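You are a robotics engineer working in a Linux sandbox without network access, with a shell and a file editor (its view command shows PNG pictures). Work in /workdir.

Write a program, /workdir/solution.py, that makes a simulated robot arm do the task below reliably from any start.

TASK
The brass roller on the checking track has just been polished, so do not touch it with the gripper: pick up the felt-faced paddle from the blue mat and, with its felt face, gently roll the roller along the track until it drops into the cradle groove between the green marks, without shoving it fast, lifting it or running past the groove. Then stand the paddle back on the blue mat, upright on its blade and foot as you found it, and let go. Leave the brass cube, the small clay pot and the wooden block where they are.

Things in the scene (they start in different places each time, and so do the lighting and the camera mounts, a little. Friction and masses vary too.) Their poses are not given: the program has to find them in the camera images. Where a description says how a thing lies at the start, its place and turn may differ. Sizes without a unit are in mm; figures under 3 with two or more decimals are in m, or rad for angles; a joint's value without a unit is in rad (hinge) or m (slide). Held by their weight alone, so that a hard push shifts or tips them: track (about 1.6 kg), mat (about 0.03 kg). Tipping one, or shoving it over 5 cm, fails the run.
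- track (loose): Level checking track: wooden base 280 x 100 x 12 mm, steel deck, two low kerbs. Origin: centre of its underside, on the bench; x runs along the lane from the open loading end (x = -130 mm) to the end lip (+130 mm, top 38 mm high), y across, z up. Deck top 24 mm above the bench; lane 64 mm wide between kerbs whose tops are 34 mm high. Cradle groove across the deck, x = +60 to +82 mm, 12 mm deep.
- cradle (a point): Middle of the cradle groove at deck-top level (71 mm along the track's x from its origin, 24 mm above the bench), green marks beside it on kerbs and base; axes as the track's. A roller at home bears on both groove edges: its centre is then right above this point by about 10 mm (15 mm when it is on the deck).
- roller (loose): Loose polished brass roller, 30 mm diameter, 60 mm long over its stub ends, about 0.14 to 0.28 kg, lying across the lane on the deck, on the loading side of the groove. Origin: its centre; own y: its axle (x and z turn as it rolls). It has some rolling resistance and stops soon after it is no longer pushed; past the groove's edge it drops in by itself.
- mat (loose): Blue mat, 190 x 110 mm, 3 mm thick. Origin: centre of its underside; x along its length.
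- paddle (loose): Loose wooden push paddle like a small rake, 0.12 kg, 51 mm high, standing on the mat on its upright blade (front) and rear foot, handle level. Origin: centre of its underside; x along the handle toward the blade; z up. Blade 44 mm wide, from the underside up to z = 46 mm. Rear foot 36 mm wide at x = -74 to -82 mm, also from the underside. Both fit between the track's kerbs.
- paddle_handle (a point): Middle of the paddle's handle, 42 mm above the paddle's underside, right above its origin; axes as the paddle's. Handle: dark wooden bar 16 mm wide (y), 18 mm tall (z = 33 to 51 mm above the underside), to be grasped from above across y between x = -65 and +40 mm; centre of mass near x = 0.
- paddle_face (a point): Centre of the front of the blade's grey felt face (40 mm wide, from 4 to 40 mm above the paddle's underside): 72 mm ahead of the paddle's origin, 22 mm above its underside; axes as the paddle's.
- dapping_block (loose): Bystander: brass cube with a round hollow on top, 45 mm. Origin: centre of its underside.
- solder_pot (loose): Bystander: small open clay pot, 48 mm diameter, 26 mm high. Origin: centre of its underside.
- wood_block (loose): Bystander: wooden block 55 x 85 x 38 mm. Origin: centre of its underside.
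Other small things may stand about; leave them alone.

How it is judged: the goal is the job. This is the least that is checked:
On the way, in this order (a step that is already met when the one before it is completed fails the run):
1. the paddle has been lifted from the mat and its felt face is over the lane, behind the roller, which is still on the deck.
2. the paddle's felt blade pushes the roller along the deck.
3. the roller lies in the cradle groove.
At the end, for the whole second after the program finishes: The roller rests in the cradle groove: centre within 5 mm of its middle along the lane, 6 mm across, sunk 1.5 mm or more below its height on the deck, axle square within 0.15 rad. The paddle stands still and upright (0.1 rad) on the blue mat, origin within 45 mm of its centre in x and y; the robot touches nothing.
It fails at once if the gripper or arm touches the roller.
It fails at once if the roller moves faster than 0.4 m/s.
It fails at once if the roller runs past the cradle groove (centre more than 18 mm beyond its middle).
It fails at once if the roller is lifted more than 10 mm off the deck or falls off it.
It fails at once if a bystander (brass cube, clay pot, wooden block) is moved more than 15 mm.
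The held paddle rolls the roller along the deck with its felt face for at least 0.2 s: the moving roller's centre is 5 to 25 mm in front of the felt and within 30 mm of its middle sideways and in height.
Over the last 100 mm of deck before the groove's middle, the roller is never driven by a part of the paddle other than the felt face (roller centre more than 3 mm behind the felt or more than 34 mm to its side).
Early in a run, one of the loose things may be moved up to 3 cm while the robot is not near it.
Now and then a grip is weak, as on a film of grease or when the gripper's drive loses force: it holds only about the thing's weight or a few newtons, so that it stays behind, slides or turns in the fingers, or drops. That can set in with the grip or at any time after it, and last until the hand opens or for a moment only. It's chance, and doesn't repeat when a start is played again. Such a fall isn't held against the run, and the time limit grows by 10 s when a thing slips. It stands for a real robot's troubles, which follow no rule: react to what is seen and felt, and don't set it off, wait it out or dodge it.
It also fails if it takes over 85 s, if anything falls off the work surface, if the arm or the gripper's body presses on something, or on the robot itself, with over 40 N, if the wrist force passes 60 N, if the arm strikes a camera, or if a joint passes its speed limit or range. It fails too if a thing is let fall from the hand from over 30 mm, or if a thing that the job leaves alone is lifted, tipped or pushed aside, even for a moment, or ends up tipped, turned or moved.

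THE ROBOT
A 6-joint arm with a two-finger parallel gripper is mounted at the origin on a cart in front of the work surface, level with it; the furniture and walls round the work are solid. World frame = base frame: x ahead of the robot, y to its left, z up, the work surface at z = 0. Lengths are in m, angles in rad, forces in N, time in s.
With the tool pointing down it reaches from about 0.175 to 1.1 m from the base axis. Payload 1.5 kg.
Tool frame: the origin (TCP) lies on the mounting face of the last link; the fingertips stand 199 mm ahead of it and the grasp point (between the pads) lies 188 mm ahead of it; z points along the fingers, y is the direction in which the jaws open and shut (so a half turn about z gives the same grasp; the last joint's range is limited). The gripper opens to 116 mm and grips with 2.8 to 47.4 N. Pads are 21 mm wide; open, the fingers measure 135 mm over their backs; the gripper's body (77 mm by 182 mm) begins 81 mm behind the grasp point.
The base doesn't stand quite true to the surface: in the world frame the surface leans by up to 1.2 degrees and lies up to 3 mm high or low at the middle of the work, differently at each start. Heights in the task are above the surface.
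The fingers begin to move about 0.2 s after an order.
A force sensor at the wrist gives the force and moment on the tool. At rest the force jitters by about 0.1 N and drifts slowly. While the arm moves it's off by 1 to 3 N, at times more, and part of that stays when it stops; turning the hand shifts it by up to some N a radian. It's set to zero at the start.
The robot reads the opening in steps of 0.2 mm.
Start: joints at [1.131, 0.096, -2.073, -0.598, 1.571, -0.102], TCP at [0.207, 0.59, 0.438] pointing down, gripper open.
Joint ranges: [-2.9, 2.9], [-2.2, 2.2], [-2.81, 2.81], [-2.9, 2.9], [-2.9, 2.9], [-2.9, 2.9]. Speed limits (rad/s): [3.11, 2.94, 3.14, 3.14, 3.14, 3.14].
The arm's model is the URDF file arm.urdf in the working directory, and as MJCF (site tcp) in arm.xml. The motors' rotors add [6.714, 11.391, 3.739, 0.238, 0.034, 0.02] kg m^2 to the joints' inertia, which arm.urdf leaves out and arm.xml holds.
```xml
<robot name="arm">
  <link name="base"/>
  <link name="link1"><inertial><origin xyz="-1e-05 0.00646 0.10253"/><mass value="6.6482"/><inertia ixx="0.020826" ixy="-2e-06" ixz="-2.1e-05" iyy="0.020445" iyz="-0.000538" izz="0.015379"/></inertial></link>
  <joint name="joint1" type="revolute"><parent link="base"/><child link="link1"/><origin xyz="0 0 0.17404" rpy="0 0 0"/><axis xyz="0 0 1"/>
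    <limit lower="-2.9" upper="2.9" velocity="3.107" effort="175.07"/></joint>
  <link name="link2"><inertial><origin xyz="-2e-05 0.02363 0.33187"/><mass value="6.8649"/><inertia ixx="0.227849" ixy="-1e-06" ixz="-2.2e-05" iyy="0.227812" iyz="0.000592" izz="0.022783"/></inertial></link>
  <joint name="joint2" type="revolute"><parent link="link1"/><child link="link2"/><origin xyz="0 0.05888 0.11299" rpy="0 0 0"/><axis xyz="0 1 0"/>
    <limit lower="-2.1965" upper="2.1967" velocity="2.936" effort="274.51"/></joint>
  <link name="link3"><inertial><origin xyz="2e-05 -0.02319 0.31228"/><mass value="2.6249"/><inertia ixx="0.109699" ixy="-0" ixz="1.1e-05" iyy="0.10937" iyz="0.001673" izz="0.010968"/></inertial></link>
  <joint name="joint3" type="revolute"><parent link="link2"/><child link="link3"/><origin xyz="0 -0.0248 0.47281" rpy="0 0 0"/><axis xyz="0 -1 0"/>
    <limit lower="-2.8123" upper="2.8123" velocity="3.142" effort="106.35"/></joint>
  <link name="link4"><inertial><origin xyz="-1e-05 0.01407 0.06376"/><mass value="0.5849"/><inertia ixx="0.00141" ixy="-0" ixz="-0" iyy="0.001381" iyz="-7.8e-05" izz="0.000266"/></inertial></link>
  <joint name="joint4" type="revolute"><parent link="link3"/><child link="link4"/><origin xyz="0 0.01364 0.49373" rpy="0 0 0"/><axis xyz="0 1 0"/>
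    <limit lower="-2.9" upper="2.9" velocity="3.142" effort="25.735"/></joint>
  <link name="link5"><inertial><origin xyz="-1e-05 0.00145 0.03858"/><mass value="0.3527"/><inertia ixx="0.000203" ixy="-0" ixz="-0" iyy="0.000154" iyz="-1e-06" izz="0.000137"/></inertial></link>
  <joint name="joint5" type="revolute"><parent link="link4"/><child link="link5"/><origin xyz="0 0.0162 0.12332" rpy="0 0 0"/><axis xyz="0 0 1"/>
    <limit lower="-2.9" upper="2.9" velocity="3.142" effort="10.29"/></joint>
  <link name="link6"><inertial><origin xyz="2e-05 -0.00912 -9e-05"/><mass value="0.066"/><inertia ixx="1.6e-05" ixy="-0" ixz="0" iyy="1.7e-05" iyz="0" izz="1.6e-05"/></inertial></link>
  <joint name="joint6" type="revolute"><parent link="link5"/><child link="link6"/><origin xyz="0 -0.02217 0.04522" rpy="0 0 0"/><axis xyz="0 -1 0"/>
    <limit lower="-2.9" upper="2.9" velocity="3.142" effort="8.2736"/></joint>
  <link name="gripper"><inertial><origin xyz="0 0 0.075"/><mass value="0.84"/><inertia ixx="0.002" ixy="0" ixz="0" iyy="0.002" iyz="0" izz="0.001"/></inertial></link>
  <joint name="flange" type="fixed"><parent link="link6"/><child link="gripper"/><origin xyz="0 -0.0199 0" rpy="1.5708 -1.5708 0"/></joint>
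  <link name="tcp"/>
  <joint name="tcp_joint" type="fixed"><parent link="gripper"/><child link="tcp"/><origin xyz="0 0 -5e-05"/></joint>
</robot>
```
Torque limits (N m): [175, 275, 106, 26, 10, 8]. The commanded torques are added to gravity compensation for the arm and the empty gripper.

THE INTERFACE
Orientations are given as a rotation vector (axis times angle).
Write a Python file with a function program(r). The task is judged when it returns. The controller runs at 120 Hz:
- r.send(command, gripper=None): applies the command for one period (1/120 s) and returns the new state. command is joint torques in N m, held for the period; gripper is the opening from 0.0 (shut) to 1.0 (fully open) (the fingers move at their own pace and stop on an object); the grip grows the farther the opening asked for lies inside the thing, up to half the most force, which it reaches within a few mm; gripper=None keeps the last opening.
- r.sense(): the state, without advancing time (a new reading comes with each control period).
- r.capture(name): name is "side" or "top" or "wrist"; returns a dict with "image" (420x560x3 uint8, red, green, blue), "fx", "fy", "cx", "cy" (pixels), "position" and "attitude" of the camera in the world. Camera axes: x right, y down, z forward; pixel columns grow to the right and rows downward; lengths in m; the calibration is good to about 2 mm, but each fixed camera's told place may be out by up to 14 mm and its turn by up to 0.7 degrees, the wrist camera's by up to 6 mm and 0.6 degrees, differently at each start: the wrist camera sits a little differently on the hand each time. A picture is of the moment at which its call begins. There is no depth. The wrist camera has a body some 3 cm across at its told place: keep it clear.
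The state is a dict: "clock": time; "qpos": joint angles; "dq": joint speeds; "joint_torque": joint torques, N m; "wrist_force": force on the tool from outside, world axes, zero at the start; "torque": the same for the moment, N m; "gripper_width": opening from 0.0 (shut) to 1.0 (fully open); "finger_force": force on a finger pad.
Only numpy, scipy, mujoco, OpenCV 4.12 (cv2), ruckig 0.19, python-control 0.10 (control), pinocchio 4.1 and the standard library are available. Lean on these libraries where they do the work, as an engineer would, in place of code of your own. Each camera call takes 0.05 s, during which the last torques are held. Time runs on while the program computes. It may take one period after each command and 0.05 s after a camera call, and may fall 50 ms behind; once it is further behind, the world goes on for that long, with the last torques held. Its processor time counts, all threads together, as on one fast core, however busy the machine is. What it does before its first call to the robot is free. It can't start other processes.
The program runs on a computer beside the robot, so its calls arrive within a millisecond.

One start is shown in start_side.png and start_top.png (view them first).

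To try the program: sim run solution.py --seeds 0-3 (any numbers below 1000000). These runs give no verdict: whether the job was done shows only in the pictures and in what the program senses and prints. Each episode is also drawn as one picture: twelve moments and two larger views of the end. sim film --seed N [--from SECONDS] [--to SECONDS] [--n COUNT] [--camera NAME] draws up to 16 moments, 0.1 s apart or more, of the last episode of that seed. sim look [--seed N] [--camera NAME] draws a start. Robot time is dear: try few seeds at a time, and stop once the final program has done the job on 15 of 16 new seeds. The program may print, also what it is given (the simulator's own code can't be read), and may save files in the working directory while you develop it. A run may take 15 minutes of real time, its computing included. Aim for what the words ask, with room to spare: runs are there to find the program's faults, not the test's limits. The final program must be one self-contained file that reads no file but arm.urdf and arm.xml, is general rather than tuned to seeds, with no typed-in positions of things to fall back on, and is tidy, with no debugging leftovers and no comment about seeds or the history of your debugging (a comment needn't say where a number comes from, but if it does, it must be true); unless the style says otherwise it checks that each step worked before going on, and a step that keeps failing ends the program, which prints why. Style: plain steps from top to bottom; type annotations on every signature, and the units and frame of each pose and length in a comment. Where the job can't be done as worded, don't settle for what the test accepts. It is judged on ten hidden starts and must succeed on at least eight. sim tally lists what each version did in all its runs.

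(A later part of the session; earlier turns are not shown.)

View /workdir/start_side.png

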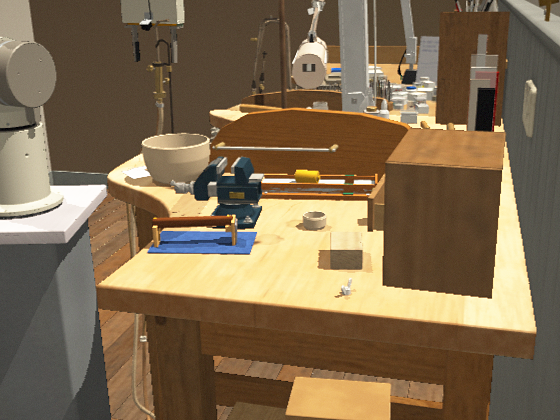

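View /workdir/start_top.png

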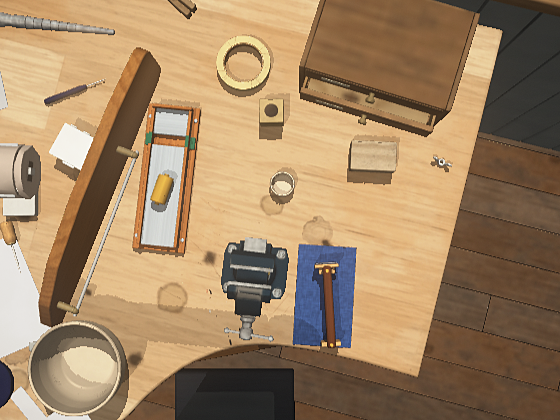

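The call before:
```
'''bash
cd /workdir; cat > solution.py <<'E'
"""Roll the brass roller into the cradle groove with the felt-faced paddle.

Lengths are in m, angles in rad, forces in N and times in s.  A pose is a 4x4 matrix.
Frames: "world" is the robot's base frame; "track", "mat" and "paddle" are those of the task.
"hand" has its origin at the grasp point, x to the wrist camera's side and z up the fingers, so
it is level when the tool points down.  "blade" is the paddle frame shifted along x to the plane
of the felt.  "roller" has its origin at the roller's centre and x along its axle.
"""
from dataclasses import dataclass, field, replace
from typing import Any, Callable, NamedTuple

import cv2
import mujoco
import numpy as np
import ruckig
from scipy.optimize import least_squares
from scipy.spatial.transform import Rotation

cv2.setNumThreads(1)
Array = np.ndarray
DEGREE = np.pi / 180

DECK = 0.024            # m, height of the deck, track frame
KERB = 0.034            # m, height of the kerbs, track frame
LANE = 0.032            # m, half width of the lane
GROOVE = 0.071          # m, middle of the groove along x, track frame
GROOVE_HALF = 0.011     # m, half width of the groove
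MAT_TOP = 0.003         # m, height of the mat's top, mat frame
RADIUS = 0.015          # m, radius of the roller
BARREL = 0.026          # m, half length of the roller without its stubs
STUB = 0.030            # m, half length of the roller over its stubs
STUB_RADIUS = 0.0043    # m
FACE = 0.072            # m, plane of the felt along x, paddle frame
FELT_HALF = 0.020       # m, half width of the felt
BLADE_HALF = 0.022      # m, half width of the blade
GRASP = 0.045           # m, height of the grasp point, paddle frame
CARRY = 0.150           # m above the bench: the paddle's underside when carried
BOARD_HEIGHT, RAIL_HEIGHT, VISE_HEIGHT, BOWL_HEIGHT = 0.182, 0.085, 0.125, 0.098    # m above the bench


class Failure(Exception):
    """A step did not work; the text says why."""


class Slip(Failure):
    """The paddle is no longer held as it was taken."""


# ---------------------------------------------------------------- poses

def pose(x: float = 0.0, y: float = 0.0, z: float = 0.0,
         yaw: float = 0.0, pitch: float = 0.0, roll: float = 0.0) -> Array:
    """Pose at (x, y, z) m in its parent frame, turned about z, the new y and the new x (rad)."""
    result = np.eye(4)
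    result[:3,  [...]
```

View /workdir/m.png

```text
0 [11700, 4059, 6319] [0. 0.] [0. 0.]
1 [11921, 4060, 6391] [0. 0.] [0. 0.]
2 [11456, 3966, 6298] [0. 0.] [0. 0.]
3 [11482, 4014, 6061] x -34 th 11 [-10.  30.  inf -inf] 0.19
4 [12512, 4053, 6424] [0. 7.] [0. 7.]
5 [12123, 3785, 6195] x -41 th 10 [-10.  32. -10.   0.] 0.21
6 [12231, 0, 6341] x -11 th 2 [-10.  44. -10.   6.] 0.08
7 [12007, 4057, 6366] [0. 0.] [0. 0.]
8 [12366, 3856, 6371] [0. 0.] [0. 0.]
9 [11962, 3955, 6311] x 9 th 10 [-10.  22. -10.  16.] 0.19
10 [11424, 3939, 6211] x -71 th 2 [-10.  36. -10.   2.] 0.18
11 [11985, 4092, 6553] [33.  0.] [0. 0.]
12 [11408, 3946, 6174] [33.  0.] [0. 0.]
13 [11910, 0, 6277] [0. 0.] [0. 0.]
14 [11495, 4090, 6298] x 7 th 8 [-10.  22. -10.   4.] 0.20
15 [12209, 0, 6300] x -34 th 13 [-10.  44.  inf -inf] 0.08
16 [12163, 3947, 6205] x -59 th 9 [-10.  34. -10.  -2.] 0.18
17 [11622, 2831, 6214] [0. 0.] [0. 0.]
18 [11515, 3962, 6032] [0. 0.] [0. 0.]
19 [11408, 2990, 6116] [33.  0.] [0. 0.]
20 [11525, 4021, 6387] [0. 0.] [0. 0.]
21 [11288, 0, 6178] [0. 7.] [0. 7.]
22 [11945, 3950, 6212] [0. 0.] [0. 0.]
23 [11506, 4001, 6365] [0. 0.] [0. 0.]
24 [12289, 3259, 6323] [0. 0.] [0. 0.]
25 [11307, 0, 6261] [0. 0.] [0. 0.]
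26 [11793, 3985, 6052] [0. 0.] [0. 0.]
27 [11410, 3948, 6182] [0. 0.] [0. 0.]
28 [12165, 4044, 6389] [33.  0.] [0. 0.]
29 [11560, 4018, 6289] [0. 0.] [0. 0.]
30 [11421, 0, 6374] x 24 th 3 [-10.  44. -10.  -8.] 0.09
31 [11574, 3967, 6364] x 4 th 5 [-10.  26. -10. -10.] 0.19
32 [11543, 3976, 6178] [0. 0.] [0. 0.]
33 [11600, 3994, 6436] [0. 0.] [0. 0.]
34 [11558, 0, 6187] [0. 0.] [0. 0.]
35 [10718, 2492, 6346] x -89 th 11 [-10.  44. -10.   6.] 0.16
36 [12229, 0, 6347] [0. 0.] [0. 0.]
37 [11283, 3989, 6201] [0. 0.] [0. 0.]
38 [12194, 0, 6350] [0. 0.] [0. 0.]
39 [12022, 3970, 6426] [20. 13.] [0. 0.]
40 [12119, 0, 6254] [0. 0.] [0. 0.]
41 [11513, 4052, 6290] [0. 0.] [0. 0.]
42 [11916, 0, 6193] [0. 0.] [0. 0.]
43 [12242, 3993, 6193] x -18 th -8 [-10.   8. -10.  30.] 0.21
44 [10828, 3987, 6406] [0. 0.] [0. 0.]
45 [11591, 4029, 6225] x -34 th 14 [-10.  16. -10.   8.] 0.22
46 [12482, 4053, 6386] x -42 th 2 [-10.  38.  inf -inf] 0.21
47 [12223, 4062, 6242] x -32 th 1 [-10.  44.  inf -inf] 0.19
48 [11075, 7341, 6256] x -40 th -4 [-10.  24. -10.  -4.] 0.29
49 [11478, 0, 6274] [0. 0.] [0. 0.]
50 [11329, 3986, 6147] [33.  0.] [0. 0.]
51 [12806, 4038, 6279] x -1 th 0 [ -2.  44.  inf -inf] 0.18
52 [11531, 4020, 6462] x -56 th -5 [ 12.  44.  inf -inf] 0.18
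53 [10996, 3986, 6137] [0. 0.] [0. 0.]
54 [11313, 0, 6258] x -47 th 8 [-10.  44. -10.  -4.] 0.07
55 [11863, 4066, 6350] [0. 7.] [0. 7.]
56 [11375, 9394, 6519] [0. 0.] [0. 0.]
57 [11774, 4018, 6307] x -48 th -4 [-10.  44.  inf -inf] 0.21
58 [11402, 0, 6302] [0. 0.] [0. 0.]
59 [11396, 3994, 6321] x -68 th 14 [-10.  36. -10.  -2.] 0.19
60 [11728, 0, 6316] x -11 th -1 [-10.  44. -10.  28.] 0.09
61 [11751, 4030, 6251] [0. 0.] [0. 0.]
62 [12290, 4028, 6360] [0. 0.] [0. 0.]
63 [11048, 0, 6395] [0. 0.] [0. 0.]
64 [12121, 4005, 6278] x -43 th -5 [-10.  38.  inf -inf] 0.21
65 [11561, 4006, 6198] x 20 th 5 [-10.  16. -10.  10.] 0.23
66 [11323, 3947, 5940] [0. 0.] [0. 0.]
67 [11270, 10162, 6195] [33.  0.] [0. 0.]
68 [11104, 0, 6394] x -8 th -0 [-10.  44.  inf -inf] 0.10
69 [11541, 0, 6150] [0. 0.] [0. 0.]
70 [10907, 0, 6421] [0. 0.] [0. 0.]
71 [11539, 2878, 6161] [0. 0.] [0. 0.]
72 [11486, 0, 6336] [33.  0.] [0. 0.]
73 [11071, 4009, 6257] x -52 th 1 [-10.  18. -10.   6.] 0.20
74 [12237, 9373, 6565] [0. 0.] [0. 0.]
75 [11164, 3964, 6225] [0. 0.] [0. 0.]
76 [11631, 4043, 6164] [0. 0.] [0. 0.]
77 [11303, 3948, 6258] x -42 th -10 [-10.  22. -10.   8.] 0.19
78 [11573, 4023, 6243] [0. 0.] [0. 0.]
79 [11886, 0, 6267] [33. 13.] [ 0. 13.]
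[-2.18  2.02  0.82 -1.    0.67  0.25] [539.07  63.62   0.23  -8.39  -1.2    0.82] [ 489.97 -263.22   -4.53    1.91   -1.33    0.59] 0.9241015911102295 [-2.97  3.39  3.    7.92  0.    0.  ] 0.4699981212615967
[-0.37 -1.92  5.4  -1.15  0.07  0.48] [626.21  36.57  -1.23 -13.86  -0.09  -0.18] [ 521.75 -310.92   -0.1     9.96   -0.01   -0.2 ] 0.944110631942749 [-8.48  7.9   3.    8.44  0.    0.  ] 0.4152638912200928
```

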